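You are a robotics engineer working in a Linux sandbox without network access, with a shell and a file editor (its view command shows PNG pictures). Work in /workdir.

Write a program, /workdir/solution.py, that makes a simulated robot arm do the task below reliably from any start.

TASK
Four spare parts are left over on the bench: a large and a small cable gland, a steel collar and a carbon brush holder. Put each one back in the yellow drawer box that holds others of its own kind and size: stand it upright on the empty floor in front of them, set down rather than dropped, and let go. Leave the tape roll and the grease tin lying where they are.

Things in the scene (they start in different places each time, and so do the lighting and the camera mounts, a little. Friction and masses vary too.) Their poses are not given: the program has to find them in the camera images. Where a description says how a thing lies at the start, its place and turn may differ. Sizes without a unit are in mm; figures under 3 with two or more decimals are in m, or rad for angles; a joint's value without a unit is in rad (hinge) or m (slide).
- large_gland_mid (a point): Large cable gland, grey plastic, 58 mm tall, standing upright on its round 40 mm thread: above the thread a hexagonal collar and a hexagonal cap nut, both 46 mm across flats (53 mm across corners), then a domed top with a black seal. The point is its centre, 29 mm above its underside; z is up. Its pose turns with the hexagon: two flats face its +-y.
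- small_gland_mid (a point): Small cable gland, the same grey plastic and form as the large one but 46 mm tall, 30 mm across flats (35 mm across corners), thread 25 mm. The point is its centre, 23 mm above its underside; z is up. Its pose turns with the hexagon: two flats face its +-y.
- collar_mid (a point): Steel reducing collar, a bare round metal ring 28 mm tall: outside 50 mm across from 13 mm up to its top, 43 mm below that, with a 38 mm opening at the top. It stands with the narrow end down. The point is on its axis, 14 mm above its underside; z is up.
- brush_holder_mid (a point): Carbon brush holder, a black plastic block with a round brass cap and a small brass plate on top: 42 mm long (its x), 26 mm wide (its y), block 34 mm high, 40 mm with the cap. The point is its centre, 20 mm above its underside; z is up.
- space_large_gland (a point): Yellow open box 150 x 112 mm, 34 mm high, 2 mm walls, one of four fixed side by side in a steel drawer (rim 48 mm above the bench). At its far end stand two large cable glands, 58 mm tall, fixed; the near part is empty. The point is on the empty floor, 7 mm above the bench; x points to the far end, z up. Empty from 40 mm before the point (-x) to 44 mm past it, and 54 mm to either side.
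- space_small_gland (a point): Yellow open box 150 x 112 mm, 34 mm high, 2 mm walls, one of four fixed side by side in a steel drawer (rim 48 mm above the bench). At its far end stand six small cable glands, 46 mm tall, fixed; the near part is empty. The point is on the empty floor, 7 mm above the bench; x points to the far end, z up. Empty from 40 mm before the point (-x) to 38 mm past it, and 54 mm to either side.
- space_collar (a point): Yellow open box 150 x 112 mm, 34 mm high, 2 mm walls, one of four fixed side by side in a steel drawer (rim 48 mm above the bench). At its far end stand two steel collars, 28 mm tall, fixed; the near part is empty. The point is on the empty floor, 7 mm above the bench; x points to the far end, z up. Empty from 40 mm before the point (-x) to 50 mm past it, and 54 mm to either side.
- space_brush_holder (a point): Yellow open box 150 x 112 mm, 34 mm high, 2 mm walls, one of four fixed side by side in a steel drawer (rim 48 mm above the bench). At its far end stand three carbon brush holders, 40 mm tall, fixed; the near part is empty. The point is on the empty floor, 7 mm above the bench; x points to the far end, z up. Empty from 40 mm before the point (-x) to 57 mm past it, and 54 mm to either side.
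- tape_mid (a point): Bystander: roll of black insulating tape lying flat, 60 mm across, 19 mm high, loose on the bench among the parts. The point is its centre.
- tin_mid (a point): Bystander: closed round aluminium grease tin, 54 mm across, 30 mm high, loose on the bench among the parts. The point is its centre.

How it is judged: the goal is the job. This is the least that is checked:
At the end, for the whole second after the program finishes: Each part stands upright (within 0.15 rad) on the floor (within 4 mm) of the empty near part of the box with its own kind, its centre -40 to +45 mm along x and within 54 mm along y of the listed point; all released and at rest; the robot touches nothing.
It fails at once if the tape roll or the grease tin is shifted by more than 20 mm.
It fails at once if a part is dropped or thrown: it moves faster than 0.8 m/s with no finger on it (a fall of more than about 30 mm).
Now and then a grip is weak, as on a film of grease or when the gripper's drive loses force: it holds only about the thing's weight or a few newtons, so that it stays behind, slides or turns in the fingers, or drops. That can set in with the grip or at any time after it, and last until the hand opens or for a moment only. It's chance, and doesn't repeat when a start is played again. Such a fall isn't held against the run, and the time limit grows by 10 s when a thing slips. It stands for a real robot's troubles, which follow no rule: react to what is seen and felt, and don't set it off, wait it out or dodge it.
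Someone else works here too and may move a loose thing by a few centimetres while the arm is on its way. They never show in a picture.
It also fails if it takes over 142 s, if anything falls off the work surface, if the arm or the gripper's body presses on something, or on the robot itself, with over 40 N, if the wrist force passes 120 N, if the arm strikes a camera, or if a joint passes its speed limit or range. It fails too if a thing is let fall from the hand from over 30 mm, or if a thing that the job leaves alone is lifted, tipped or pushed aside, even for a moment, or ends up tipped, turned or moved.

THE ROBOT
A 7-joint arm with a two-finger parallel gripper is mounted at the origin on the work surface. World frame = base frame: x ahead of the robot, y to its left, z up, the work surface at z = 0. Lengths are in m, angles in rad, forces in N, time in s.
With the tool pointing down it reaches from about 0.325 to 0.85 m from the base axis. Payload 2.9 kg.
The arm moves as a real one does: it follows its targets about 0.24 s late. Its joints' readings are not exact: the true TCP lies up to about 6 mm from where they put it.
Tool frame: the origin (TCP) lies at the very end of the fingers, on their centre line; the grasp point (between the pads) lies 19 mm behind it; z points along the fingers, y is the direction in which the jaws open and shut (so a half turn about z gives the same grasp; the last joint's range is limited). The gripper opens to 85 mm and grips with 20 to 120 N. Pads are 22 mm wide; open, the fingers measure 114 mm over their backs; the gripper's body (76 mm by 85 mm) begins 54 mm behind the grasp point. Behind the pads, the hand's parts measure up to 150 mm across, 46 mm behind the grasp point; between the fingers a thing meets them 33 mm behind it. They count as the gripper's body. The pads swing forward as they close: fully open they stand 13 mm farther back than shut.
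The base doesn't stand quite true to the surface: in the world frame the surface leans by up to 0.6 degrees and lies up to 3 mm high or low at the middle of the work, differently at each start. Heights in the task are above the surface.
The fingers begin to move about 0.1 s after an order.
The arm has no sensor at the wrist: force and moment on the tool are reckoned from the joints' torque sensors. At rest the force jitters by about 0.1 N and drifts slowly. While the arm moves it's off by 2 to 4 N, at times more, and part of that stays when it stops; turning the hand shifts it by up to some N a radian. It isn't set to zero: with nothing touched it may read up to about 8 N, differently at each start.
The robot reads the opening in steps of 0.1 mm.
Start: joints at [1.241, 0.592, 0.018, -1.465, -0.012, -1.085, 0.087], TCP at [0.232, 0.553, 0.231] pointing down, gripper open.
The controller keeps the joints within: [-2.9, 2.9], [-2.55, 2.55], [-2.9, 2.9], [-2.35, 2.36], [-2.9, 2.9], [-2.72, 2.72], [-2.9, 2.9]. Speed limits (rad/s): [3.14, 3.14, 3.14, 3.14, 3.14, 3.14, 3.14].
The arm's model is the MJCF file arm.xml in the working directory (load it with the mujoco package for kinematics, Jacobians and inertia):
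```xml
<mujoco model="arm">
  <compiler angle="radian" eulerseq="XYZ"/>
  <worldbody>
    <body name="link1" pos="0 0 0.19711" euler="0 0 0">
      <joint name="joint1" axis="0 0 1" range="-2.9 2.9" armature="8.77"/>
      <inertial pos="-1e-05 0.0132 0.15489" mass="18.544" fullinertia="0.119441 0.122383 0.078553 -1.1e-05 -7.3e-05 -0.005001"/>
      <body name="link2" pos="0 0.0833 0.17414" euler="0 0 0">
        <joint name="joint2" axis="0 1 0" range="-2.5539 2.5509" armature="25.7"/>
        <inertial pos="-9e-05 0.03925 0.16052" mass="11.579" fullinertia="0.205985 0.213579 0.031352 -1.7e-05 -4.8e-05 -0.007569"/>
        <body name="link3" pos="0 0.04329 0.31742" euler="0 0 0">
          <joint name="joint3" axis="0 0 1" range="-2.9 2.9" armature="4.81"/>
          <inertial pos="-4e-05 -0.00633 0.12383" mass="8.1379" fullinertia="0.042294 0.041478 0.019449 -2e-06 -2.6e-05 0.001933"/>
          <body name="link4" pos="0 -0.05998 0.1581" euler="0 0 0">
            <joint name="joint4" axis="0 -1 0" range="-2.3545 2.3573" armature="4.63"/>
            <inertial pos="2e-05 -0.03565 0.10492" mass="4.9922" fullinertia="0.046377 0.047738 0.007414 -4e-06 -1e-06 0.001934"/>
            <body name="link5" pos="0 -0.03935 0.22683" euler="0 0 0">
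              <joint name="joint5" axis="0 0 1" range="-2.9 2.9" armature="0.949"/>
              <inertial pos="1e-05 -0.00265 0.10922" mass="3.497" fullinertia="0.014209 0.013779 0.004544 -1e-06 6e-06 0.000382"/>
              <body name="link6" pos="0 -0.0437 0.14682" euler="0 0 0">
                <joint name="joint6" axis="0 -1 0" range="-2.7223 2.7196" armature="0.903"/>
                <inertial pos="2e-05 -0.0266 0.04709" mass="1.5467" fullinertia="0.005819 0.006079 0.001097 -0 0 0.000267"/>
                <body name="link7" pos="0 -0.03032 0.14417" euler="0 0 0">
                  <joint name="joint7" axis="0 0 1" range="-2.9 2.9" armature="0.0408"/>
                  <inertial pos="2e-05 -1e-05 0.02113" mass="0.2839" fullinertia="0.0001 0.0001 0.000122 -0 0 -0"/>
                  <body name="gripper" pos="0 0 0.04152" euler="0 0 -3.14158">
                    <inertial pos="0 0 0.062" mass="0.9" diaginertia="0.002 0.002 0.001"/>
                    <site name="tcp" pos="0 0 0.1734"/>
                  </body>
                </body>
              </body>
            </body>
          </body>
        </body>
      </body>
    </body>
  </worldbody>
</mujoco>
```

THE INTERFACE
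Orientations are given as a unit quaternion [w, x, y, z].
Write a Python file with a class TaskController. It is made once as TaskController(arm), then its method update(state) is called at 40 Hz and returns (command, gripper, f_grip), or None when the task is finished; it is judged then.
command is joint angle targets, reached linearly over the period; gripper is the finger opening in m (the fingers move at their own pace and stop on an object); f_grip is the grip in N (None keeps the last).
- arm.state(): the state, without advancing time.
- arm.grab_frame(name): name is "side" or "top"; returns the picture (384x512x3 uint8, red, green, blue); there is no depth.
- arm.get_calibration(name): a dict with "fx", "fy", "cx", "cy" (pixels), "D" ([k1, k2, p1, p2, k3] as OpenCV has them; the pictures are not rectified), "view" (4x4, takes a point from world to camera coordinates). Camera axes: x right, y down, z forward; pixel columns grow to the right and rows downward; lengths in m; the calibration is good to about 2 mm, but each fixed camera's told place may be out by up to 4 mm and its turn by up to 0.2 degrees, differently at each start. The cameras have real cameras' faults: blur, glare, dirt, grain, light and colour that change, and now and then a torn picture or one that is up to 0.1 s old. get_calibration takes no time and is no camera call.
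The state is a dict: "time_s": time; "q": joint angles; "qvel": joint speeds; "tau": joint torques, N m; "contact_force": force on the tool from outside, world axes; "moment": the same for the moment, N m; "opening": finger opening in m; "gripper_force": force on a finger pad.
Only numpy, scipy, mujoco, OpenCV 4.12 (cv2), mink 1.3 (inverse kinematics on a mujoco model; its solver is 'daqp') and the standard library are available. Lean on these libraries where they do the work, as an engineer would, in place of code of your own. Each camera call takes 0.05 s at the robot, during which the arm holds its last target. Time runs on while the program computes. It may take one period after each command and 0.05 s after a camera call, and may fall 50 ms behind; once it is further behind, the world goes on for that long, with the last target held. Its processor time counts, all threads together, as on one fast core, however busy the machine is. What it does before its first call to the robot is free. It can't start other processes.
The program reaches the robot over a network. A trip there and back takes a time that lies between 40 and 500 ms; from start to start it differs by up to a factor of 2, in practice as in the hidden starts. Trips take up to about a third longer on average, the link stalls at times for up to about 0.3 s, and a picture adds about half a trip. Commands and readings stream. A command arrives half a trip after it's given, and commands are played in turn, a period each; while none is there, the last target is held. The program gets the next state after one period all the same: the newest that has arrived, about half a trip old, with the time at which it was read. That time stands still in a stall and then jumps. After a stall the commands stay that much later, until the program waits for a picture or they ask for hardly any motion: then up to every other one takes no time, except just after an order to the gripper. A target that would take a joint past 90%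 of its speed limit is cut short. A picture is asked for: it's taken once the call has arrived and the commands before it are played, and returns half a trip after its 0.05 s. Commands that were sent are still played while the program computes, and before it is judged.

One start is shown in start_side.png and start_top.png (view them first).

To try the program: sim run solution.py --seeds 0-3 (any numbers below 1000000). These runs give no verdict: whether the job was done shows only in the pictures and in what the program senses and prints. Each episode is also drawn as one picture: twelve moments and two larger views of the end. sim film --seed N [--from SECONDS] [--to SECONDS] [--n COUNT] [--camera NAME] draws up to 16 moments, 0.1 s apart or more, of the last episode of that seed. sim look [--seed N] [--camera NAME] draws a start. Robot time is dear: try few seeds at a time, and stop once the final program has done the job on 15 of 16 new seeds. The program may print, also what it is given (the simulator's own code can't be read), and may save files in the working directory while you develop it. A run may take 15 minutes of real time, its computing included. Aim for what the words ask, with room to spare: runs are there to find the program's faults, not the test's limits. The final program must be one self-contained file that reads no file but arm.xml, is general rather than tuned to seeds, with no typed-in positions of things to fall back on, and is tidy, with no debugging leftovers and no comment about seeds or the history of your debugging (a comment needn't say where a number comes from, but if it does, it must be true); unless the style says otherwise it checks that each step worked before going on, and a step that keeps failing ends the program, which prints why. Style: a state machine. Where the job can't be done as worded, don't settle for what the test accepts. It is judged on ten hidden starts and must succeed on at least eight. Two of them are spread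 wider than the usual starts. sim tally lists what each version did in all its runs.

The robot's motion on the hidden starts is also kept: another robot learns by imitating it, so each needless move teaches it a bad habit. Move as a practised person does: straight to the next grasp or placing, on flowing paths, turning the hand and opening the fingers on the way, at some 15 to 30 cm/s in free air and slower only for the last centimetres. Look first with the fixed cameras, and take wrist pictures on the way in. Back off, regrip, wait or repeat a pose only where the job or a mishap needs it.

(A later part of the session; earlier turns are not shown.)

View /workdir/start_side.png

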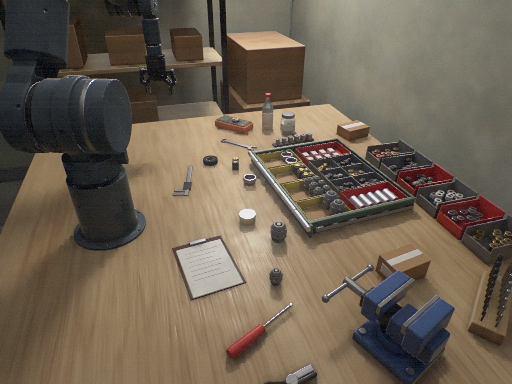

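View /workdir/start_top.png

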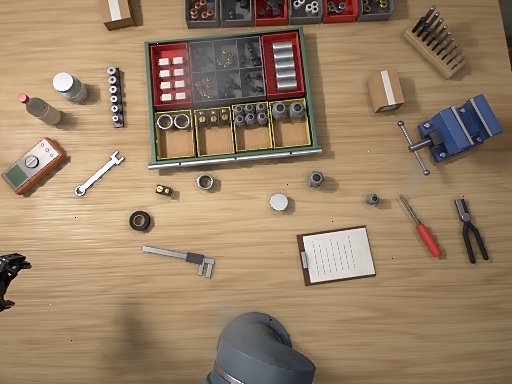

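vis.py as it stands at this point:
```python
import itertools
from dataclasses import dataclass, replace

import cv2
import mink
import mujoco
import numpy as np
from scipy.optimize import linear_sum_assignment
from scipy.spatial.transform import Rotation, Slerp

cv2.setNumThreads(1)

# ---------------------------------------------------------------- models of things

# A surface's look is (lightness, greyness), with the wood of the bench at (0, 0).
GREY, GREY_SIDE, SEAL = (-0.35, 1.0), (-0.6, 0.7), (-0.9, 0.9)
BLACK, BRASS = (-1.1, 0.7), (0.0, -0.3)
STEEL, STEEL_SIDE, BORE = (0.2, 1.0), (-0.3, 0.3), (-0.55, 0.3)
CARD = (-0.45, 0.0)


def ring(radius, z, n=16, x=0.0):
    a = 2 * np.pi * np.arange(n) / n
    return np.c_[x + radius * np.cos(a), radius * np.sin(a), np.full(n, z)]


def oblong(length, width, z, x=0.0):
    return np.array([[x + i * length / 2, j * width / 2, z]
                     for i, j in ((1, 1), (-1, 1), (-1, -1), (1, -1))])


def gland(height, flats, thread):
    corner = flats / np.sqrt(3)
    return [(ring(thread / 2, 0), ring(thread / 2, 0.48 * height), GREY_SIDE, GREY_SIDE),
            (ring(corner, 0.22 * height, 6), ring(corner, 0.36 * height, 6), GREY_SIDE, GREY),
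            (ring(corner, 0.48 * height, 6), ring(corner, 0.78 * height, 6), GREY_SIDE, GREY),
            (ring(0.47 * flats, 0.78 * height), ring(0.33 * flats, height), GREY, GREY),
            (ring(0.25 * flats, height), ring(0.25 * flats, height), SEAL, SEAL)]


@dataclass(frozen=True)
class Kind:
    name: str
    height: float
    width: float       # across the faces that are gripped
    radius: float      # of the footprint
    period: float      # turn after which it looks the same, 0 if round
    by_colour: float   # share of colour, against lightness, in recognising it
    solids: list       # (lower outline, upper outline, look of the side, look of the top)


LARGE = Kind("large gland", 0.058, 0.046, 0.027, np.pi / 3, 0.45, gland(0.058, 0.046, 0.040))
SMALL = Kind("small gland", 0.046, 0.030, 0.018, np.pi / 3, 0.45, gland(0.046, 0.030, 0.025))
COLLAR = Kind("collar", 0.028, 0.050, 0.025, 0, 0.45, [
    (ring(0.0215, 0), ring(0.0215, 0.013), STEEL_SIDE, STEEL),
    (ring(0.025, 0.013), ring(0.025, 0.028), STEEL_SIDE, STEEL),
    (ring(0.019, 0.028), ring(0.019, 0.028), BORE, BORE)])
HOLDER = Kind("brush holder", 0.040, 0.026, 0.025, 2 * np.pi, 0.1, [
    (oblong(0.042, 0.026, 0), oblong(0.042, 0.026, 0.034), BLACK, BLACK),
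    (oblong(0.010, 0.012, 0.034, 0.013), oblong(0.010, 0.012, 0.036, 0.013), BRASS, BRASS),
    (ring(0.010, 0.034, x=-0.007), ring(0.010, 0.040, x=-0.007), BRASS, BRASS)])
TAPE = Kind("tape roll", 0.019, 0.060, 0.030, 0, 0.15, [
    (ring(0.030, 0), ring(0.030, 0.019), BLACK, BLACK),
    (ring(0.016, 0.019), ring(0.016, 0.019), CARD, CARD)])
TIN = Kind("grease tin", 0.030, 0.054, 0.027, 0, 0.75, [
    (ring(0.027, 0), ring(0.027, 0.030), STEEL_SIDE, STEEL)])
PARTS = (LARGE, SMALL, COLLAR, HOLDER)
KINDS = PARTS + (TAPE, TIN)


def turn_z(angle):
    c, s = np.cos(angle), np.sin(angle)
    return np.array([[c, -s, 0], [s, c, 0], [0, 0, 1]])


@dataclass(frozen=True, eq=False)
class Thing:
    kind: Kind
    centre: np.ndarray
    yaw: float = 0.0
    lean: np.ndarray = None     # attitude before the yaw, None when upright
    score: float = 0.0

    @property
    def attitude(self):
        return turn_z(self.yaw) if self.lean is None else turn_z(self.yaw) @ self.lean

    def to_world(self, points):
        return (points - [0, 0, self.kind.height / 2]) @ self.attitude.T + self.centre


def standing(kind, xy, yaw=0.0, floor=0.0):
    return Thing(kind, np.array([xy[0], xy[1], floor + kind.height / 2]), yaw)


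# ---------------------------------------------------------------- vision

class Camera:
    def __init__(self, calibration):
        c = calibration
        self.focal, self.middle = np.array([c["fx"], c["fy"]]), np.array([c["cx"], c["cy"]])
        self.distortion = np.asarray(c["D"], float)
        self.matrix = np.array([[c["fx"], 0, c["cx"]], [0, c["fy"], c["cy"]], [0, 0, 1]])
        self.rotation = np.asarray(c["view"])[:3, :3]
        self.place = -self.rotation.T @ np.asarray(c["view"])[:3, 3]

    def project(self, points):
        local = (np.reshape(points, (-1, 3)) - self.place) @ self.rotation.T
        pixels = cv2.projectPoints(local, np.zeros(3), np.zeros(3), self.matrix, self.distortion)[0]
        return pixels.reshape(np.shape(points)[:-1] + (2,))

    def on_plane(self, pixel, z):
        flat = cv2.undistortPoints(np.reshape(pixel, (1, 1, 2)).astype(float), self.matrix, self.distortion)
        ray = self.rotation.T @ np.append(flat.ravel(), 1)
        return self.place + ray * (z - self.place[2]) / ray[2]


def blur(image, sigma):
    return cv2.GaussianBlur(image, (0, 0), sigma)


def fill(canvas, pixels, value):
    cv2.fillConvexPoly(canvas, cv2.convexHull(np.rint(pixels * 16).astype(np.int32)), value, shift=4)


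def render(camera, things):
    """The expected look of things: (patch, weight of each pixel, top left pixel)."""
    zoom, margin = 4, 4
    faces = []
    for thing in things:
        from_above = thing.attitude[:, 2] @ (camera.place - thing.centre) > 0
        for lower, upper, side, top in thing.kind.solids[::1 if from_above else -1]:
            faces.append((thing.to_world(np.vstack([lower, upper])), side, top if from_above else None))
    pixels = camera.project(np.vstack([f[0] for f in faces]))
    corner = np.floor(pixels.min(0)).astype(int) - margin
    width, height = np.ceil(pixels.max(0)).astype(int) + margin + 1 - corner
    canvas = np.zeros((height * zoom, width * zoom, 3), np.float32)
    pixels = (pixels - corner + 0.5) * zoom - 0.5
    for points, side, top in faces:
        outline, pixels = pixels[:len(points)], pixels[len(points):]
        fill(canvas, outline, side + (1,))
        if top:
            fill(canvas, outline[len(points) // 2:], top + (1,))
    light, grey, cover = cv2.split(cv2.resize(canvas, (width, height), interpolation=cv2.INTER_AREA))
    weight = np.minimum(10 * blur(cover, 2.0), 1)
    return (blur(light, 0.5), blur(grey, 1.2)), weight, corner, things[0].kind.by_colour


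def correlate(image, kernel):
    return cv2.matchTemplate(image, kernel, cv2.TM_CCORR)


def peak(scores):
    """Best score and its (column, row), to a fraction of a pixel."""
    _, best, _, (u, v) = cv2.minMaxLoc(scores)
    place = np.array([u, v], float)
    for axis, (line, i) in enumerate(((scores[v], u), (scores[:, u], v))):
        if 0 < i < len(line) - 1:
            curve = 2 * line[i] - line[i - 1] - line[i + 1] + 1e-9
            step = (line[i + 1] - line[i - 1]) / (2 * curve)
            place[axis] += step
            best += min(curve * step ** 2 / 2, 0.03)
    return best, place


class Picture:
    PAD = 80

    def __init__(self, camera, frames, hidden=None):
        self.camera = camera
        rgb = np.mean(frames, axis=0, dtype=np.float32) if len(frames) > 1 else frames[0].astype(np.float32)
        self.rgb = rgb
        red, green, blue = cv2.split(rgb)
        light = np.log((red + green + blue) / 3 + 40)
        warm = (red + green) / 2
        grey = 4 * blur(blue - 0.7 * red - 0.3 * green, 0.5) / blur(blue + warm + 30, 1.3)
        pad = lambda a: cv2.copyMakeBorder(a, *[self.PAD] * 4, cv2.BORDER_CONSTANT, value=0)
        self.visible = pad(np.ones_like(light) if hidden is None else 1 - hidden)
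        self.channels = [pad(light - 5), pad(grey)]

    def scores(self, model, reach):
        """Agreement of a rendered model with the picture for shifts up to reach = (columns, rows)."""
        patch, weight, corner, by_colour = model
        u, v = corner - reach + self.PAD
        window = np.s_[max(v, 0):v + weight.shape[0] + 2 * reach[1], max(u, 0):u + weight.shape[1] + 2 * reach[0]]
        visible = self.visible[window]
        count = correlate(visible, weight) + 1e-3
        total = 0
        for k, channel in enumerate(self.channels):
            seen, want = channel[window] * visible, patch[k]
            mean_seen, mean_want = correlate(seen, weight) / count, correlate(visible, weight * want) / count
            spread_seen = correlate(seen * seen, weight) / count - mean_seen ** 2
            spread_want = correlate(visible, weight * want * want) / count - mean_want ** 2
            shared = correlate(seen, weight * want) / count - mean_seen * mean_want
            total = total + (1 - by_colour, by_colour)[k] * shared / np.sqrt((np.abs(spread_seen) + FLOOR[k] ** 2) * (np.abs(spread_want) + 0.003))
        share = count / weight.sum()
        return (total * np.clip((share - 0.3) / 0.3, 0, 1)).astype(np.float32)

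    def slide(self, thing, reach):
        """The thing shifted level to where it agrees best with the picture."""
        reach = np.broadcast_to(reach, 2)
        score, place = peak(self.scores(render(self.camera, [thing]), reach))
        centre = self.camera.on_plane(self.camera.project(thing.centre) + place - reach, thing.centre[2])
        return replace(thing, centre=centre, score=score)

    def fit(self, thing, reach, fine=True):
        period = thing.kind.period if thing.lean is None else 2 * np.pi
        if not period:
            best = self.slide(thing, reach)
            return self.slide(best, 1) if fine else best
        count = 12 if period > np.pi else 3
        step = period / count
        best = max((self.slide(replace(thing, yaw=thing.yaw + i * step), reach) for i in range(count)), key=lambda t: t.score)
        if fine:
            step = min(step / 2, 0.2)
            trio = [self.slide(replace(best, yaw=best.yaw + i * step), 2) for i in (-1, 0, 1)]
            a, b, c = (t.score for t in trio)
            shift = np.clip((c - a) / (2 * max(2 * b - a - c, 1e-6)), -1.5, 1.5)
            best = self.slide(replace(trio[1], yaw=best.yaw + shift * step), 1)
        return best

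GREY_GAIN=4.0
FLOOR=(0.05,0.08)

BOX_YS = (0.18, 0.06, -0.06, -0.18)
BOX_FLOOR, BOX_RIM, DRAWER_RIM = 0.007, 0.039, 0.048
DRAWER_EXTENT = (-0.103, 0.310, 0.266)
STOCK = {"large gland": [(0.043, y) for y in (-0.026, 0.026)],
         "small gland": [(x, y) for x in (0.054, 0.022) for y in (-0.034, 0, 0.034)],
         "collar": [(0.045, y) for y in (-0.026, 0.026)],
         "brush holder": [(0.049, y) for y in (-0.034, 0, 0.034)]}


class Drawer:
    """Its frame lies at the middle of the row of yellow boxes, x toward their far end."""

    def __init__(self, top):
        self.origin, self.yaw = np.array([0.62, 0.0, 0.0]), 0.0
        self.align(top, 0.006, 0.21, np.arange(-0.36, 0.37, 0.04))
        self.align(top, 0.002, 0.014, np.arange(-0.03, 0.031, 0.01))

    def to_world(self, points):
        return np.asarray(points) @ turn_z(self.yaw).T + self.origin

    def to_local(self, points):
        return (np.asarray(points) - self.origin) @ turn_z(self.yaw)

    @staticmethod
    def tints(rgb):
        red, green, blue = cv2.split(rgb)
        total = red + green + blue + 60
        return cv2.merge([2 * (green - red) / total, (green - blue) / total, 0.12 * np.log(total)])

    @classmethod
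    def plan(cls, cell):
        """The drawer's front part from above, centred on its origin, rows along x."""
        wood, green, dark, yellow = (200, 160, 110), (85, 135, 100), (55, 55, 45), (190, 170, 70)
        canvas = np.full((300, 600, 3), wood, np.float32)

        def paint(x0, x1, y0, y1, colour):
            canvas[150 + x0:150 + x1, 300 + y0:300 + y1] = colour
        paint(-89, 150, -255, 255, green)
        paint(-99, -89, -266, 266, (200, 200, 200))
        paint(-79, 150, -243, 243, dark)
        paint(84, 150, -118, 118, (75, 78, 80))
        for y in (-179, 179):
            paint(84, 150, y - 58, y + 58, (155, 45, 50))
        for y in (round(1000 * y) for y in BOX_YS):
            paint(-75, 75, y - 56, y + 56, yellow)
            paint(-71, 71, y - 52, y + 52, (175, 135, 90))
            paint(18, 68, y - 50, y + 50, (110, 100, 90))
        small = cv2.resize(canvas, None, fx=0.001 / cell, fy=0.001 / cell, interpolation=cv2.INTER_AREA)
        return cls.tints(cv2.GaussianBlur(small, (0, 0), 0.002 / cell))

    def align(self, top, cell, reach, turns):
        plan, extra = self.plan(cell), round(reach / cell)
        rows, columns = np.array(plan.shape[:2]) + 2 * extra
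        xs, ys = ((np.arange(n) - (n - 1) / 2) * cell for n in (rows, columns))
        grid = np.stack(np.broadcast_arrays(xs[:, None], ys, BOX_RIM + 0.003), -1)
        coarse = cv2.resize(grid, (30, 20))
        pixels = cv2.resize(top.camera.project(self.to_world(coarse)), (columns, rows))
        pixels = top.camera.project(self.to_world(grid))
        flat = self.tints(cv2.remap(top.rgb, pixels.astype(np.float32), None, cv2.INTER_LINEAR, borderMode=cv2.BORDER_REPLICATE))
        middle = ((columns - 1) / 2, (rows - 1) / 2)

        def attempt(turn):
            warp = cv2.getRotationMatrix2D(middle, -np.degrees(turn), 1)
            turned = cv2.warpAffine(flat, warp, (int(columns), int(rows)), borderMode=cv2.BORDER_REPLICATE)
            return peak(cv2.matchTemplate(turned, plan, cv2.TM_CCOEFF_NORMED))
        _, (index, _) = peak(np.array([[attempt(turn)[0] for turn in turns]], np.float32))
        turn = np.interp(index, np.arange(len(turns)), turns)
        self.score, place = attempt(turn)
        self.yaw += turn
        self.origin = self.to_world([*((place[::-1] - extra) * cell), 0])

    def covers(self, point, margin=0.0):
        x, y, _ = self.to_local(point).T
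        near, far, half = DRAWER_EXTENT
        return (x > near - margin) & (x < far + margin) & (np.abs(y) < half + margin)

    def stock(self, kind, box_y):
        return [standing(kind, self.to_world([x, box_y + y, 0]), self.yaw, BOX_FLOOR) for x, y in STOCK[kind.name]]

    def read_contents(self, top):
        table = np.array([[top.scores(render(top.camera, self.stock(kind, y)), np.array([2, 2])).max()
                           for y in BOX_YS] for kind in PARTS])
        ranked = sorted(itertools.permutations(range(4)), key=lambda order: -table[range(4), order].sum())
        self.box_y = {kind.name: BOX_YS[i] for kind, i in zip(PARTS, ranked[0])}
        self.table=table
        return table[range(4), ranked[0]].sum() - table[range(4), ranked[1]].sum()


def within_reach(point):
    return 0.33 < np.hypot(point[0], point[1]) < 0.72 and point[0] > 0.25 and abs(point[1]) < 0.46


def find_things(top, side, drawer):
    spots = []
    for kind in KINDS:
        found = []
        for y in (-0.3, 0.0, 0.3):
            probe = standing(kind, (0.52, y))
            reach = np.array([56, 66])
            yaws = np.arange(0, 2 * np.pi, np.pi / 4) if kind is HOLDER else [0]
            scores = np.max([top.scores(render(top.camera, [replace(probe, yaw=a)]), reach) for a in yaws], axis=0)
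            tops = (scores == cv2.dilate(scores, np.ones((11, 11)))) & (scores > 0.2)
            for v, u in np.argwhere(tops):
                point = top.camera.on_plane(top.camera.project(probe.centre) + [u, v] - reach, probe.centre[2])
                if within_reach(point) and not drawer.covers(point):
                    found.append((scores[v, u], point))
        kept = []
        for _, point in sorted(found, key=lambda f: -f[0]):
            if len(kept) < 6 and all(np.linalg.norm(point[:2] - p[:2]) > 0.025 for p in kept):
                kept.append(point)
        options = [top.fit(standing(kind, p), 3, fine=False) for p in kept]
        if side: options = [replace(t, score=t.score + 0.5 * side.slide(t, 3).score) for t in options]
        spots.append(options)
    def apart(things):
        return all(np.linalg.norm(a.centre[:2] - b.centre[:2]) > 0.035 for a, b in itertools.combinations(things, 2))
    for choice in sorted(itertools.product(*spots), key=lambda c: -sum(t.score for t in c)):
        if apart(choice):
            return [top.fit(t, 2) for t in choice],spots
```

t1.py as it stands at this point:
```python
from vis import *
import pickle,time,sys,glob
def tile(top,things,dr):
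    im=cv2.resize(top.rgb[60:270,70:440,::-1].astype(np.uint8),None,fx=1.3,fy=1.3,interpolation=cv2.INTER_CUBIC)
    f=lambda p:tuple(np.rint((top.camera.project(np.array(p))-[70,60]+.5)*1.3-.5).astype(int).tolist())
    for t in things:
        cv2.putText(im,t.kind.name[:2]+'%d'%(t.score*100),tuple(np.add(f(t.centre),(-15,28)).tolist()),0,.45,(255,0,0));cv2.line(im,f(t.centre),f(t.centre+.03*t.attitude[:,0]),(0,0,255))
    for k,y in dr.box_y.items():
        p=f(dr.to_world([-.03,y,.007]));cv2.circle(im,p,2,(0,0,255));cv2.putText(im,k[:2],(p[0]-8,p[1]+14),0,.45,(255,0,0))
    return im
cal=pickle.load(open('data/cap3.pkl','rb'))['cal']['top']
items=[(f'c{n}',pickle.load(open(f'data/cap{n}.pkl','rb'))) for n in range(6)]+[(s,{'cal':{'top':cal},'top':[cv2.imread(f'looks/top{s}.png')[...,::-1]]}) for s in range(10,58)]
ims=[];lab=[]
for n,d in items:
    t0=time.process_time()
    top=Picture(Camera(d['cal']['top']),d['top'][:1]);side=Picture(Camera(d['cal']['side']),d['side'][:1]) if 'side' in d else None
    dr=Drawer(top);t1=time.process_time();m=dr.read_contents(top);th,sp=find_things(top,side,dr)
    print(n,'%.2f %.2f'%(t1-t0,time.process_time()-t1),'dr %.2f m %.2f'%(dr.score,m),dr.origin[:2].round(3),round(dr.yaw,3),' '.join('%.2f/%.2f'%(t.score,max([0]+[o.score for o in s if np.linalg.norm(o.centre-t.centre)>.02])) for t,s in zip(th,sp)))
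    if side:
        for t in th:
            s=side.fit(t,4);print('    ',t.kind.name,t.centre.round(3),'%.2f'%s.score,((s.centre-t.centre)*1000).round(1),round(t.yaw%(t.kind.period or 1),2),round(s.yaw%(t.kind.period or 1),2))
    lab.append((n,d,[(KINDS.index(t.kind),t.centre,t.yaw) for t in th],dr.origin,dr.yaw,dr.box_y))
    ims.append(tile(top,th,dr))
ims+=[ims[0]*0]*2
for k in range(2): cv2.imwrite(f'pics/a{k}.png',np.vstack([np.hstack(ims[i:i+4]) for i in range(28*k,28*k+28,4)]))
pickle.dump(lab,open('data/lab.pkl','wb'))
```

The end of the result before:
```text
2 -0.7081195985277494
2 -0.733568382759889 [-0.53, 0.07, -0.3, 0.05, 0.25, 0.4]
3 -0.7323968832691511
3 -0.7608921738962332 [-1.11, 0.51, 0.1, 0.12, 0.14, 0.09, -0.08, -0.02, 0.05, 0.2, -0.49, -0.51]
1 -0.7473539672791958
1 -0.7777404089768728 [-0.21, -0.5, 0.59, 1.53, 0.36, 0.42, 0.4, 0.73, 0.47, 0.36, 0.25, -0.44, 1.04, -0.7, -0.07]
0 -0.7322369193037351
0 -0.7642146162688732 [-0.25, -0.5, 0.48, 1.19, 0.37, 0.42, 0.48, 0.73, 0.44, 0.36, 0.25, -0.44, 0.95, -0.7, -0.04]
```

```bash
cd /workdir; cat > p1.py <<'E'
"""Put four spare parts back into the drawer boxes that hold their kind.

Things are found by matching rendered models against the two fixed cameras. A state machine
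then picks and places one part after the other and checks each step by sight or by feel.
Positions are in the bench frame (z = 0 on the bench) unless said otherwise.
"""
import itertools
from dataclasses import dataclass, replace

import cv2
import mink
import mujoco
import numpy as np
from scipy.optimize import least_squares
from scipy.spatial.transform import Rotation

cv2.setNumThreads(1)

# ------------------------------------------------------------------ models of the things

# A surface's look is (lightness, greyness), with the wood of the bench at (0, 0).
GREY, GREY_SIDE, THREAD = (-0.23, 1.0), (-0.5, 0.55), (-0.7, 0.55)
DOME, DOME_TOP, SEAL = (-0.44, 1.0), (-0.1, 1.0), (-0.7, 1.2)
BLACK, BRASS, BRASS_SIDE = (-1.0, 0.45), (0.0, -0.4), (-0.45, -0.4)
STEEL, STEEL_SIDE, BORE = (0.2, 1.0), (-0.35, 0.1), (-0.45, 0.4)
CARD, HOLE = (-0.1, 0.1), (-0.6, 0.0)


def ring(radius, z, n=16, x=0.0):
    angles = 2 * np.pi * np.arange(n) / n
    return np.c_[x + radius * np.cos(angles), radius * np.sin(angles), np.full(n, z)]


def oblong(length, width, z, x=0.0):
    return np.array([[x + i * length / 2, j * width / 2, z] for i, j in ((1, 1), (-1, 1), (-1, -1), (1, -1))])


def gland(height, flats, thread):
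    corner = flats / np.sqrt(3)
    return [(ring(thread / 2, 0), ring(thread / 2, 0.48 * height), THREAD, THREAD),
            (ring(corner, 0.30 * height, 6), ring(corner, 0.42 * height, 6), GREY_SIDE, GREY),
            (ring(corner, 0.46 * height, 6), ring(corner, 0.73 * height, 6), GREY_SIDE, GREY),
            (ring(0.46 * flats, 0.73 * height), ring(0.36 * flats, height), DOME, DOME_TOP),
            (ring(0.25 * flats, height), ring(0.25 * flats, height), SEAL, SEAL)]


@dataclass(frozen=True, eq=False)
class Kind:
    name: str
    height: float
    width: float        # across the faces that are gripped
    radius: float       # of the footprint
    period: float       # turn after which it looks the same; 0 if round
    by_colour: float    # share of colour, against lightness, in recognising it
    solids: list        # from the bottom up: (lower outline, upper outline, side look, top look)
    tip_height: float = 0.0     # of the fingertips above its underside when it is gripped
    stock: tuple = ()           # where its fixed fellows stand, from the middle of their box


HOLDER = Kind("brush holder", 0.040, 0.026, 0.025, 2 * np.pi, 0.1, [
    (oblong(0.042, 0.026, 0), oblong(0.042, 0.026, 0.034), BLACK, BLACK),
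    (oblong(0.010, 0.012, 0.034, 0.014), oblong(0.010, 0.012, 0.036, 0.014), BRASS, (0.0, 0.2)),
    (ring(0.0095, 0.034, x=-0.008), ring(0.0095, 0.040, x=-0.008), BRASS_SIDE, BRASS)],
    0.011, ((0.048, 0.034), (0.046, -0.001), (0.048, -0.036)))
SMALL = Kind("small gland", 0.046, 0.030, 0.018, np.pi / 3, 0.45, gland(0.046, 0.030, 0.025),
             0.011, tuple(itertools.product((0.058, 0.026), (0.036, 0.002, -0.034))))
LARGE = Kind("large gland", 0.058, 0.046, 0.027, np.pi / 3, 0.45, gland(0.058, 0.046, 0.040),
             0.017, ((0.045, 0.028), (0.040, -0.025)))
COLLAR = Kind("collar", 0.028, 0.050, 0.025, 0, 0.45, [
    (ring(0.0215, 0), ring(0.0215, 0.013), STEEL_SIDE, STEEL),
    (ring(0.025, 0.013), ring(0.025, 0.028), STEEL_SIDE, STEEL),
    (ring(0.019, 0.028), ring(0.019, 0.028), BORE, BORE)],
    0.008, ((0.044, 0.028), (0.042, -0.025)))
TAPE = Kind("tape roll", 0.019, 0.060, 0.030, 0, 0.15, [
    (ring(0.030, 0), ring(0.030, 0.019), BLACK, BLACK),
    (ring(0.017, 0.019), ring(0.017, 0.019), CARD, CARD),
    (ring(0.014, 0.019), ring(0.014, 0.019), HOLE, HOLE)])
TIN = Kind("grease tin", 0.030, 0.054, 0.027, 0, 0.75, [
    (ring(0.027, 0), ring(0.027, 0.030), STEEL_SIDE, STEEL)])

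# The narrow parts go first: placing them shows the hand-eye error before the wide ones,
# which leave the fingers little room in a box.
PARTS = (HOLDER, SMALL, LARGE, COLLAR)
KINDS = PARTS + (TAPE, TIN)


def turn_z(angle):
    c, s = np.cos(angle), np.sin(angle)
    return np.array([[c, -s, 0], [s, c, 0], [0, 0, 1]])


def turn_y(angle):
    c, s = np.cos(angle), np.sin(angle)
    return np.array([[c, 0, s], [0, 1, 0], [-s, 0, c]])


def wrap(angle, period):
    return (angle + period / 2) % period - period / 2


def gap(a, b):
    """Level distance between two points."""
    return np.hypot(a[0] - b[0], a[1] - b[1])


@dataclass(frozen=True, eq=False)
class Thing:
    kind: Kind
    centre: np.ndarray
    yaw: float = 0.0
    lean: np.ndarray = None     # attitude before the yaw; None when upright
    score: float = 0.0          # agreement with the picture it was seen in, up to 1

    @property
    def attitude(self):
        return turn_z(self.yaw) if self.lean is None else turn_z(self.yaw) @ self.lean

    def place(self, points):
        return (points - [0, 0, self.kind.height / 2]) @ self.attitude.T + self.centre

    def hull(self):
        return self.place(np.vstack([outline for solid in self.kind.solids for outline in solid[:2]]))


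def standing(kind, xy, yaw=0.0, floor=0.0):
    return Thing(kind, np.array([xy[0], xy[1], floor + kind.height / 2]), yaw)


def best_of(things):
    return max(things, key=lambda thing: thing.score)


# ------------------------------------------------------------------ vision

class Camera:
    def __init__(self, calibration):
        c = calibration
        self.matrix = np.array([[c["fx"], 0, c["cx"]], [0, c["fy"], c["cy"]], [0, 0, 1]])
        self.distortion = np.asarray(c["D"], float)
        self.told = np.asarray(c["view"], float)
        self.correct(np.zeros(6), np.eye(4))

    def correct(self, error, bench):
        """Allow for an error (turn, shift) of the told pose and for the bench's pose in the world."""
        view = rigid(error[:3], error[3:]) @ self.told @ bench
        self.rotation = view[:3, :3]
        self.position = -self.rotation.T @ view[:3, 3]

    def project(self, points):
        local = (np.reshape(points, (-1, 3)) - self.position) @ self.rotation.T
        pixels = cv2.projectPoints(local, np.zeros(3), np.zeros(3), self.matrix, self.distortion)[0]
        return pixels.reshape(np.shape(points)[:-1] + (2,))

    def on_level(self, pixel, z):
        flat = cv2.undistortPoints(np.reshape(pixel, (1, 1, 2)).astype(float), self.matrix, self.distortion)
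        ray = self.rotation.T @ np.append(flat.ravel(), 1)
        return self.position + ray * (z - self.position[2]) / ray[2]


def rigid(turn, shift):
    matrix = np.eye(4)
    matrix[:3, :3], matrix[:3, 3] = cv2.Rodrigues(np.asarray(turn, float))[0], shift
    return matrix


def reconcile(top, side, pairs):
    """Correct both cameras so that they agree on things seen in both; returns the bench's pose."""
    camera_spread = [np.radians(0.09)] * 3 + [0.002] * 3
    spread = np.array(camera_spread * 2 + [np.radians(0.25)] * 2 + [0.0018])
    middle = np.array([0.55, 0.0, 0.0])
    pixels = [(top.project(a.centre), side.project(b.centre), a.centre[2]) for a, b in pairs]

    def apply(unknown):
        error = unknown * spread
        bench = rigid([0, 0, 0], middle) @ rigid([*error[12:14], 0], [0, 0, error[14]]) @ rigid([0, 0, 0], -middle)
        top.correct(error[:6], bench)
        side.correct(error[6:12], bench)
        return bench

    def residuals(unknown):
        apply(unknown)
        misses = [side.project(top.on_level(a, z)) - b for a, b, z in pixels]
        return np.concatenate([unknown, np.arcsinh(np.ravel(misses) / 0.5)])

    return apply(least_squares(residuals, np.zeros(len(spread)), max_nfev=8).x)


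def blur(image, sigma):
    return cv2.GaussianBlur(image, (0, 0), sigma)


def fill_hull(canvas, pixels, value):
    cv2.fillConvexPoly(canvas, cv2.convexHull(np.rint(pixels * 16).astype(np.int32)), value, shift=4)


@dataclass
class Template:
    channels: tuple
    weight: np.ndarray
    corner: np.ndarray
    by_colour: float


def render(camera, things):
    """The expected look of things against wood."""
    zoom, margin = 4, 4
    faces = []
    for thing in things:
        from_above = thing.attitude[:, 2] @ (camera.position - thing.centre) > 0
        for lower, upper, side, top in thing.kind.solids[::1 if from_above else -1]:
            faces.append((thing.place(np.vstack([lower, upper])), side, top if from_above else None))
    pixels = camera.project(np.vstack([face[0] for face in faces]))
    corner = np.floor(pixels.min(0)).astype(int) - margin
    width, height = np.ceil(pixels.max(0)).astype(int) + margin + 1 - corner
    canvas = np.zeros((height * zoom, width * zoom, 3), np.float32)
    pixels = (pixels - corner + 0.5) * zoom - 0.5
    for points, side, top in faces:
        outline, pixels = pixels[:len(points)], pixels[len(points):]
        fill_hull(canvas, outline, side + (1,))
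        if top:
            fill_hull(canvas, outline[len(points) // 2:], top + (1,))
    light, grey, cover = cv2.split(cv2.resize(canvas, (width, height), interpolation=cv2.INTER_AREA))
    return Template((blur(light, 0.5), blur(grey, 1.2)), np.minimum(10 * blur(cover, 2.0), 1),
                    corner, things[0].kind.by_colour)


def correlate(image, kernel):
    return cv2.matchTemplate(image, kernel, cv2.TM_CCORR)


def peak(scores):
    """The best score and its (column, row), to a fraction of a pixel."""
    _, best, _, (u, v) = cv2.minMaxLoc(scores)
    place = np.array([u, v], float)
    for axis, (line, i) in enumerate(((scores[v], u), (scores[:, u], v))):
        if 0 < i < len(line) - 1:
            curve = 2 * line[i] - line[i - 1] - line[i + 1] + 1e-9
            step = (line[i + 1] - line[i - 1]) / (2 * curve)
            place[axis] += step
            best += min(curve * step ** 2 / 2, 0.03)
    return best, place


class Picture:
    PAD = 120
    NOISE = (0.05, 0.08)    # contrast in lightness and greyness below which a match counts little

    def __init__(self, camera, frame, hidden=()):
        self.camera, self.rgb = camera, frame.astype(np.float32)
        red, green, blue = cv2.split(self.rgb)
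        light = np.log((red + green + blue) / 3 + 40) - 5
        grey = 4 * blur(blue - 0.7 * red - 0.3 * green, 0.5) / blur(blue + (red + green) / 2 + 30, 1.3)
        self.channels = [self.pad(light), self.pad(grey)]
        self.clear = self.pad(np.ones_like(light))
        self.hide(hidden)
        self.clear = self.visible

    def pad(self, image):
        return cv2.copyMakeBorder(image, *[self.PAD] * 4, cv2.BORDER_CONSTANT, value=0)

    def hide(self, bodies):
        """Leave out what lies behind these convex bodies (point sets), besides the arm."""
        self.visible = self.clear.copy()
        for points in bodies:
            fill_hull(self.visible, self.camera.project(points) + self.PAD, 0)

    def window(self, template, reach):
        u, v = template.corner - reach + self.PAD
        rows, columns = template.weight.shape
        return np.s_[v:v + rows + 2 * reach[1], u:u + columns + 2 * reach[0]]

    def shows(self, thing):
        """The share of the thing that is in view."""
        template = render(self.camera, [thing])
        return np.average(self.visible[self.window(template, (0, 0))], weights=template.weight)

    def scores(self, template, reach):
        """Weighted, masked correlation with the picture for shifts up to reach = (columns, rows)."""
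        window, weight = self.window(template, reach), template.weight
        visible = self.visible[window]
        whole = visible.min() == 1

        def visible_sum(kernel):
            return kernel.sum() if whole else correlate(visible, kernel)

        count = visible_sum(weight) + 1e-3
        total = 0
        for channel, want, noise, share in zip(self.channels, template.channels, self.NOISE,
                                               (1 - template.by_colour, template.by_colour)):
            seen = channel[window] * visible
            mean_seen, mean_want = correlate(seen, weight) / count, visible_sum(weight * want) / count
            spread_seen = np.abs(correlate(seen * seen, weight) / count - mean_seen ** 2)
            spread_want = np.abs(visible_sum(weight * want * want) / count - mean_want ** 2)
            shared = correlate(seen, weight * want) / count - mean_seen * mean_want
            total = total + share * shared / np.sqrt((spread_seen + noise ** 2) * (spread_want + 0.003))
        return (total * np.clip((count / weight.sum() - 0.25) / 0.3, 0, 1)).astype(np.float32)

    def slide(self, thing, reach):
        """The thing shifted level, by up to reach pixels, to where it agrees best with the picture."""
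        reach = np.broadcast_to(reach, 2)
        score, place = peak(self.scores(render(self.camera, [thing]), reach))
        centre = self.camera.on_level(self.camera.project(thing.centre) + place - reach, thing.centre[2])
        return replace(thing, centre=centre, score=score)

    def search(self, thing, reach):
        """The thing shifted and roughly turned to where it agrees best."""
        period = thing.kind.period if thing.lean is None else 2 * np.pi
        count = 12 if period > np.pi else 3 if period else 1
        return best_of(self.slide(replace(thing, yaw=thing.yaw + period * i / count), reach) for i in range(count))

    def polish(self, thing):
        if thing.kind.period or thing.lean is not None:
            step = 0.2
            trio = [self.slide(replace(thing, yaw=thing.yaw + i * step), 2) for i in (-1, 0, 1)]
            a, b, c = (t.score for t in trio)
            shift = np.clip((c - a) / (2 * max(2 * b - a - c, 1e-6)), -1.3, 1.3)
            thing = replace(trio[1], yaw=thing.yaw + shift * step)
        return self.slide(thing, 2)


BOX_YS = (0.18, 0.06, -0.06, -0.18)
BOX_FLOOR, BOX_RIM, DRAWER_RIM = 0.007, 0.039, 0.048
SPOT_X = -0.028     # where a part is set down, from the middle of its box


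class Drawer:
    """Its frame lies at the middle of the row of yellow boxes, x toward their far end."""
    NEAR, FAR, HALF_WIDTH = -0.104, 0.308, 0.266

    def __init__(self, top):
        self.origin, self.yaw, self.score = np.array([0.62, 0.0, 0.0]), 0.0, 0.0
        self.box_y = {}
        self.align(top, 0.006, 0.21, np.arange(-0.36, 0.37, 0.04))
        self.align(top, 0.002, 0.014, np.arange(-0.03, 0.031, 0.01))

    def place(self, points):
        return np.asarray(points) @ turn_z(self.yaw).T + self.origin

    def local(self, points):
        return (np.asarray(points) - self.origin) @ turn_z(self.yaw)

    def hull(self):
        return self.place(list(itertools.product(
            (self.NEAR, self.FAR), (-self.HALF_WIDTH, self.HALF_WIDTH), (0, DRAWER_RIM))))

    def distance(self, points):
        """Level distance from the drawer's outline, negative inside."""
        x, y, _ = self.local(points).T
        return np.maximum(np.maximum(self.NEAR - x, x - self.FAR), np.abs(y) - self.HALF_WIDTH)

    def spot(self, kind):
        return self.place([SPOT_X, self.box_y[kind], BOX_FLOOR])

    def stock(self, kind, box_y):
        return [standing(kind, self.place([x, box_y + y, 0]), self.yaw, BOX_FLOOR) for x, y in kind.stock]

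    @staticmethod
    def tints(rgb):
        red, green, blue = cv2.split(rgb)
        total = red + green + blue + 60
        return cv2.merge([2 * (green - red) / total, (green - blue) / total, 0.12 * np.log(total)])

    @classmethod
    def plan(cls, cell):
        """The look of the drawer's front part from above, centred on its origin, rows along x."""
        canvas = np.full((300, 600, 3), (200, 160, 110), np.float32)

        def paint(x0, x1, y, half_width, colour):    # in mm
            canvas[150 + x0:150 + x1, 300 + y - half_width:300 + y + half_width] = colour

        paint(-91, 150, 0, 255, (85, 135, 100))
        paint(-101, -91, 0, 266, (200, 200, 200))
        paint(-80, 150, 0, 243, (55, 55, 45))
        paint(82, 150, 0, 118, (75, 78, 80))
        for y in (-179, 179):
            paint(82, 150, y, 58, (155, 45, 50))
        for y in (round(1000 * y) for y in BOX_YS):
            paint(-76, 73, y, 56, (190, 170, 70))
            paint(-72, 68, y, 52, (175, 135, 90))
            paint(14, 66, y, 50, (110, 100, 90))
        small = cv2.resize(canvas, None, fx=0.001 / cell, fy=0.001 / cell, interpolation=cv2.INTER_AREA)
        return cls.tints(blur(small, 0.002 / cell))

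    def align(self, top, cell, reach, turns):
        """Move the frame by up to reach and one of the turns to match a rectified top picture."""
        plan, extra = self.plan(cell), round(reach / cell)
        rows, columns = (n + 2 * extra for n in plan.shape[:2])
        xs, ys = ((np.arange(n) - (n - 1) / 2) * cell for n in (rows, columns))
        grid = np.stack(np.broadcast_arrays(xs[:, None], ys, (BOX_RIM + DRAWER_RIM) / 2), -1)
        pixels = top.camera.project(self.place(grid)).astype(np.float32)
        flat = self.tints(cv2.remap(top.rgb, pixels, None, cv2.INTER_LINEAR, borderMode=cv2.BORDER_REPLICATE))

        def attempt(turn):
            warp = cv2.getRotationMatrix2D(((columns - 1) / 2, (rows - 1) / 2), -np.degrees(turn), 1)
            turned = cv2.warpAffine(flat, warp, (columns, rows), borderMode=cv2.BORDER_REPLICATE)
            return peak(cv2.matchTemplate(turned, plan, cv2.TM_CCOEFF_NORMED))

        _, (index, _) = peak(np.array([[attempt(turn)[0] for turn in turns]], np.float32))
        turn = np.interp(index, np.arange(len(turns)), turns)
        self.score, place = attempt(turn)
        self.yaw += turn
        self.origin = self.place([*((place[::-1] - extra) * cell), 0])

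    def read_contents(self, top):
        """Find which box holds which kind; returns the lead over the next best assignment."""
        table = np.zeros((4, 4))
        for (i, kind), (j, y) in itertools.product(enumerate(PARTS), enumerate(BOX_YS)):
            template = render(top.camera, self.stock(kind, y))
            inside = np.zeros_like(template.weight)
            middle = self.place(oblong(0.072, 0.094, kind.height, 0.030) + [0, y, 0])
            fill_hull(inside, top.camera.project(middle) - template.corner, 1)
            table[i, j] = peak(top.scores(replace(template, weight=inside, by_colour=0.25), np.array([2, 2])))[0]
        ranked = sorted(itertools.permutations(range(4)), key=lambda order: -table[range(4), order].sum())
        self.box_y = {kind: BOX_YS[j] for kind, j in zip(PARTS, ranked[0])}
        return table[range(4), ranked[0]].sum() - table[range(4), ranked[1]].sum()


def within_reach(point):
    return 0.32 < np.hypot(point[0], point[1]) < 0.78 and point[0] > 0.24 and abs(point[1]) < 0.50


def candidates(top, kind, drawer, count=5):
    """The places on the bench that look most like a standing thing of this kind."""
    found, reach = [], np.array([58, 72])
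    for y in (-0.33, 0.0, 0.33):
        probe = standing(kind, (0.5, y))
        yaws = np.arange(8) * np.pi / 4 if kind is HOLDER else [0.0]
        maps = np.array([top.scores(render(top.camera, [replace(probe, yaw=yaw)]), reach) for yaw in yaws])
        scores, pixel = maps.max(0), top.camera.project(probe.centre)
        for v, u in np.argwhere((scores == cv2.dilate(scores, np.ones((11, 11)))) & (scores > 0.25)):
            centre = top.camera.on_level(pixel + [u, v] - reach, probe.centre[2])
            if within_reach(centre) and drawer.distance(centre) > 0.008:
                found.append(Thing(kind, centre, yaws[maps[:, v, u].argmax()], score=scores[v, u]))
    kept = []
    for thing in sorted(found, key=lambda t: -t.score):
        if len(kept) < count and all(gap(thing.centre, other.centre) > 0.02 for other in kept):
            kept.append(top.polish(thing))
    return kept


def find_things(top, side, drawer):
    """One thing of each kind, no two in one place, as best agrees with both pictures."""
    options = [[replace(t, score=t.score + 0.5 * side.slide(t, 3).score) for t in candidates(top, kind, drawer)]
               for kind in KINDS]
    for choice in sorted(itertools.product(*options), key=lambda c: -sum(t.score for t in c)):
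        if all(gap(a.centre, b.centre) > 0.035 for a, b in itertools.combinations(choice, 2)):
            return [top.polish(top.search(thing, 2)) for thing in choice]
    return []

E
cat > t1.py <<'E'
from p1 import *
import pickle,time,sys,glob
lab=pickle.load(open('data/lab.pkl','rb'))
class No:
    def slide(s,t,r): return replace(t,score=0)
for n,d,th0,o,yaw,by in lab:
    t0=time.process_time()
    top=Picture(Camera(d['cal']['top']),d['top'][0]);side=Picture(Camera(d['cal']['side']),d['side'][0]) if 'side' in d else No()
    dr=Drawer(top);t1=time.process_time();m=dr.read_contents(top);th=find_things(top,side,dr)
    old={['large gland','small gland','collar','brush holder','tape roll','grease tin'][k]:c for k,c,a in th0}
    print(n,'%.2f %.2f'%(t1-t0,time.process_time()-t1),'dr %.2f m %.2f'%(dr.score,m),((dr.origin-o)[:2]*1000).round(1),' '.join('%.2f'%t.score for t in th),[t.kind.name for t in th if gap(t.centre,old[t.kind.name])>.004],[k.name for k in PARTS if dr.box_y[k]!=by[k.name]])
    if 'side' in d:
        t0=time.process_time();pairs=[(t,side.slide(t,4)) for t in th];p0=top.camera.project(th[0].centre);b=reconcile(top.camera,side.camera,pairs)
        print('  ',time.process_time()-t0,(b@[.5,0,0,1])[2].round(4),((top.camera.on_level(p0,.02)-th[0].centre)*1000).round(1),[((side.slide(top.polish(top.slide(t,3)),3).centre-top.polish(top.slide(t,3)).centre)[:2]*1000).round().tolist() for t in th])
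E
OMP_NUM_THREADS=1 python3 t1.py; python3 -c "
import mujoco,numpy as np
m=mujoco.MjModel.from_xml_path('arm.xml');d=mujoco.MjData(m);d.qpos[:]=[1.241,0.592,0.018,-1.465,-0.012,-1.085,0.087];mujoco.mj_forward(m,d);print(d.site_xpos,d.site_xmat.reshape(3,3).round(3),d.xpos.round(3))"
```

```text
c0 0.12 0.27 dr 0.78 m 0.29 [ 1.1 -0.1] 0.82 0.80 0.75 0.65 0.87 0.88 [] []
   0.03606989400000005 -0.0001 [-1.6 -0.6  0. ] [[0.0, -0.0], [-1.0, -0.0], [-0.0, 0.0], [0.0, 1.0], [-0.0, -1.0], [-0.0, 1.0]]
c1 0.11 0.27 dr 0.78 m 0.10 [1.1 0.9] 0.71 0.69 0.73 0.73 0.86 0.82 [] []
   0.03943672500000006 -0.0016 [ 2.4 -2.7  0. ] [[1.0, 2.0], [-1.0, -2.0], [-1.0, -0.0], [-0.0, -2.0], [0.0, 1.0], [0.0, -1.0]]
c2 0.10 0.26 dr 0.78 m 0.23 [ 1.1 -0.2] 0.75 0.84 0.77 0.72 0.91 0.88 [] []
   0.038291794999999906 -0.0009 [-0.7 -0.9  0. ] [[-0.0, 2.0], [-0.0, -3.0], [5.0, 4.0], [-1.0, -0.0], [-0.0, -2.0], [0.0, -1.0]]
c3 0.10 0.26 dr 0.76 m 0.13 [ 1.1 -0. ] 0.71 0.81 0.76 0.76 0.85 0.88 [] []
   0.03034820199999988 0.0 [-1.4  0.   0. ] [[-1.0, -0.0], [-0.0, 0.0], [0.0, -1.0], [-0.0, -0.0], [0.0, 2.0], [-0.0, 1.0]]
c4 0.10 0.27 dr 0.75 m 0.02 [ 1.1 -0.1] 0.77 0.79 0.72 0.74 0.84 0.80 [] ['small gland', 'large gland']
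   0.037241873999999786 -0.0001 [ 0.2 -0.7  0. ] [[-0.0, -2.0], [0.0, -0.0], [1.0, -0.0], [-2.0, 5.0], [-0.0, -1.0], [0.0, 5.0]]
c5 0.10 0.25 dr 0.78 m 0.16 [ 1.1 -0.2] 0.78 0.83 0.83 0.72 0.91 0.89 [] []
   0.033137623000000005 0.0005 [0.2 0.8 0. ] [[1.0, -0.0], [-1.0, 1.0], [-1.0, -0.0], [1.0, -0.0], [0.0, 0.0], [-2.0, -0.0]]
10 0.09 0.22 dr 0.78 m 0.14 [ 1. -0.] 0.75 0.80 0.84 0.75 0.90 0.87 [] []
11 0.10 0.22 dr 0.70 m 0.27 [ 1.1 -0.1] 0.73 0.59 0.70 0.64 0.81 0.74 [] []
12 0.10 0.22 dr 0.75 m 0.10 [ 1.1 -0.1] 0.76 0.80 0.79 0.72 0.85 0.89 [] []
13 0.10 0.22 dr 0.74 m 0.03 [1. 0.] 0.73 0.79 0.82 0.73 0.84 0.91 [] []
14 0.09 0.22 dr 0.74 m 0.04 [1. 0.] 0.65 0.75 0.78 0.75 0.86 0.83 ['brush holder'] []
15 0.10 0.21 dr 0.74 m 0.06 [ 1.1 -0.2] 0.72 0.78 0.74 0.75 0.85 0.85 [] ['small gland', 'large gland']
16 0.10 0.23 dr 0.75 m 0.05 [1.2 0.1] 0.73 0.73 0.70 0.75 0.82 0.89 [] []
17 0.10 0.23 dr 0.75 m 0.00 [ 1.2 -0.1] 0.78 0.75 0.85 0.73 0.89 0.88 [] []
18 0.11 0.23 dr 0.73 m 0.00 [ 1.2 -0.1] 0.70 0.66 0.69 0.66 0.71 0.75 [] []
19 0.10 0.23 dr 0.75 m 0.05 [ 1.  -0.1] 0.73 0.77 0.78 0.73 0.89 0.88 [] []
20 0.10 0.22 dr 0.79 m 0.16 [ 1. -0.] 0.73 0.76 0.84 0.77 0.89 0.89 [] []
21 0.10 0.22 dr 0.74 m 0.15 [ 1.  -0.2] 0.57 0.71 0.78 0.71 0.90 0.87 [] []
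22 0.10 0.22 dr 0.76 m 0.20 [ 1.1 -0. ] 0.76 0.78 0.85 0.70 0.89 0.88 [] []
23 0.10 0.22 dr 0.64 m 0.09 [ 1.  -0.2] 0.73 0.73 0.77 0.70 0.76 0.90 [] []
24 0.10 0.22 dr 0.77 m 0.11 [ 1.  -0.1] 0.69 0.79 0.79 0.75 0.87 0.85 [] []
25 0.10 0.22 dr 0.75 m 0.04 [1.1 0. ] 0.73 0.78 0.79 0.73 0.79 0.86 [] ['small gland', 'large gland']
26 0.10 0.23 dr 0.79 m 0.19 [ 1.  -0.1] 0.66 0.71 0.79 0.76 0.88 0.89 ['brush holder'] []
27 0.10 0.22 dr 0.80 m 0.23 [ 1.1 -0. ] 0.70 0.77 0.73 0.70 0.90 0.90 [] []
28 0.10 0.22 dr 0.78 m 0.23 [ 1.1 -0.1] 0.74 0.82 0.79 0.65 0.91 0.86 [] []
29 0.10 0.22 dr 0.75 m 0.09 [1.1 0.1] 0.79 0.82 0.82 0.76 0.88 0.91 [] []
30 0.10 0.22 dr 0.77 m 0.02 [1.3 1.1] 0.73 0.81 0.80 0.74 0.85 0.90 [] ['small gland', 'large gland']
31 0.10 0.23 dr 0.76 m 0.04 [ 1.1 -0.2] 0.69 0.70 0.76 0.73 0.85 0.86 [] []
32 0.10 0.22 dr 0.74 m 0.03 [ 1.  -0.1] 0.79 0.72 0.79 0.74 0.85 0.89 [] []
33 0.10 0.22 dr 0.71 m 0.16 [ 1.2 -0.1] 0.78 0.78 0.76 0.70 0.83 0.88 [] []
34 0.09 0.22 dr 0.76 m 0.23 [1.2 0.2] 0.73 0.86 0.85 0.72 0.90 0.89 [] []
35 0.09 0.22 dr 0.72 m 0.07 [ 1.4 -1.6] 0.77 0.68 0.79 0.76 0.85 0.89 [] []
36 0.10 0.22 dr 0.76 m 0.19 [1. 0.] 0.75 0.77 0.77 0.78 0.89 0.87 [] []
37 0.10 0.22 dr 0.78 m 0.02 [1.1 0.1] 0.75 0.85 0.51 0.74 0.92 0.81 [] ['small gland', 'large gland']
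38 0.10 0.23 dr 0.77 m 0.01 [1.1 0.1] 0.67 0.81 0.81 0.78 0.81 0.81 ['brush holder'] []
39 0.10 0.23 dr 0.76 m 0.08 [ 1.1 -0.2] 0.78 0.79 0.77 0.63 0.76 0.84 [] []
40 0.10 0.23 dr 0.79 m 0.00 [ 1.2 -0.1] 0.79 0.84 0.83 0.70 0.90 0.90 [] ['small gland', 'large gland']
41 0.10 0.23 dr 0.73 m 0.27 [1.1 0. ] 0.73 0.70 0.75 0.74 0.83 0.87 [] []
42 0.10 0.23 dr 0.76 m 0.06 [1.1 0.1] 0.65 0.79 0.76 0.76 0.82 0.88 [] []
43 0.10 0.22 dr 0.72 m 0.15 [ 1.1 -0. ] 0.69 0.72 0.74 0.70 0.87 0.90 [] []
44 0.10 0.23 dr 0.73 m 0.20 [1.1 0.1] 0.74 0.83 0.84 0.72 0.88 0.79 [] []
45 0.10 0.22 dr 0.75 m 0.04 [ 1.1 -0. ] 0.72 0.76 0.73 0.73 0.90 0.87 [] []
46 0.10 0.23 dr 0.76 m 0.14 [1.  0.1] 0.71 0.83 0.81 0.74 0.90 0.88 [] []
47 0.10 0.23 dr 0.72 m 0.17 [ 1.  -0.1] 0.75 0.80 0.82 0.70 0.92 0.88 [] []
48 0.10 0.23 dr 0.73 m 0.21 [1. 0.] 0.66 0.69 0.80 0.75 0.90 0.89 [] []
49 0.10 0.23 dr 0.76 m 0.06 [1.  0.1] 0.67 0.79 0.70 0.78 0.88 0.90 [] []
50 0.10 0.23 dr 0.74 m 0.26 [1.1 0. ] 0.51 0.86 0.85 0.72 0.92 0.89 ['brush holder'] []
51 0.10 0.23 dr 0.80 m 0.32 [ 1. -0.] 0.75 0.81 0.84 0.72 0.89 0.91 [] []
52 0.10 0.24 dr 0.79 m 0.15 [ 1.2 -0.1] 0.76 0.77 0.85 0.71 0.91 0.91 [] []
53 0.10 0.24 dr 0.74 m 0.04 [ 1.9 -1.2] 0.77 0.77 0.76 0.75 0.87 0.89 [] []
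54 0.10 0.23 dr 0.77 m 0.13 [ 1.1 -0.1] 0.72 0.77 0.83 0.75 0.86 0.89 [] []
55 0.10 0.23 dr 0.75 m 0.16 [ 1.1 -0.1] 0.76 0.79 0.80 0.72 0.86 0.89 [] []
56 0.10 0.23 dr 0.73 m 0.03 [1.  0.1] 0.62 0.66 0.65 0.57 0.85 0.63 [] []
57 0.10 0.23 dr 0.76 m 0.17 [ 1. -0.] 0.74 0.72 0.73 0.81 0.84 0.87 [] []
[[0.231917   0.55325757 0.23124038]] [[ 0.386  0.923  0.   ]
 [ 0.923 -0.386 -0.   ]
 [-0.     0.001 -1.   ]] [[ 0.     0.     0.   ]
 [ 0.     0.     0.197]
 [-0.079  0.027  0.371]
 [-0.062  0.209  0.635]
 [ 0.023  0.273  0.765]
 [ 0.122  0.452  0.659]
 [ 0.203  0.563  0.59 ]
 [ 0.232  0.553  0.446]
 [ 0.232  0.553  0.405]]
```

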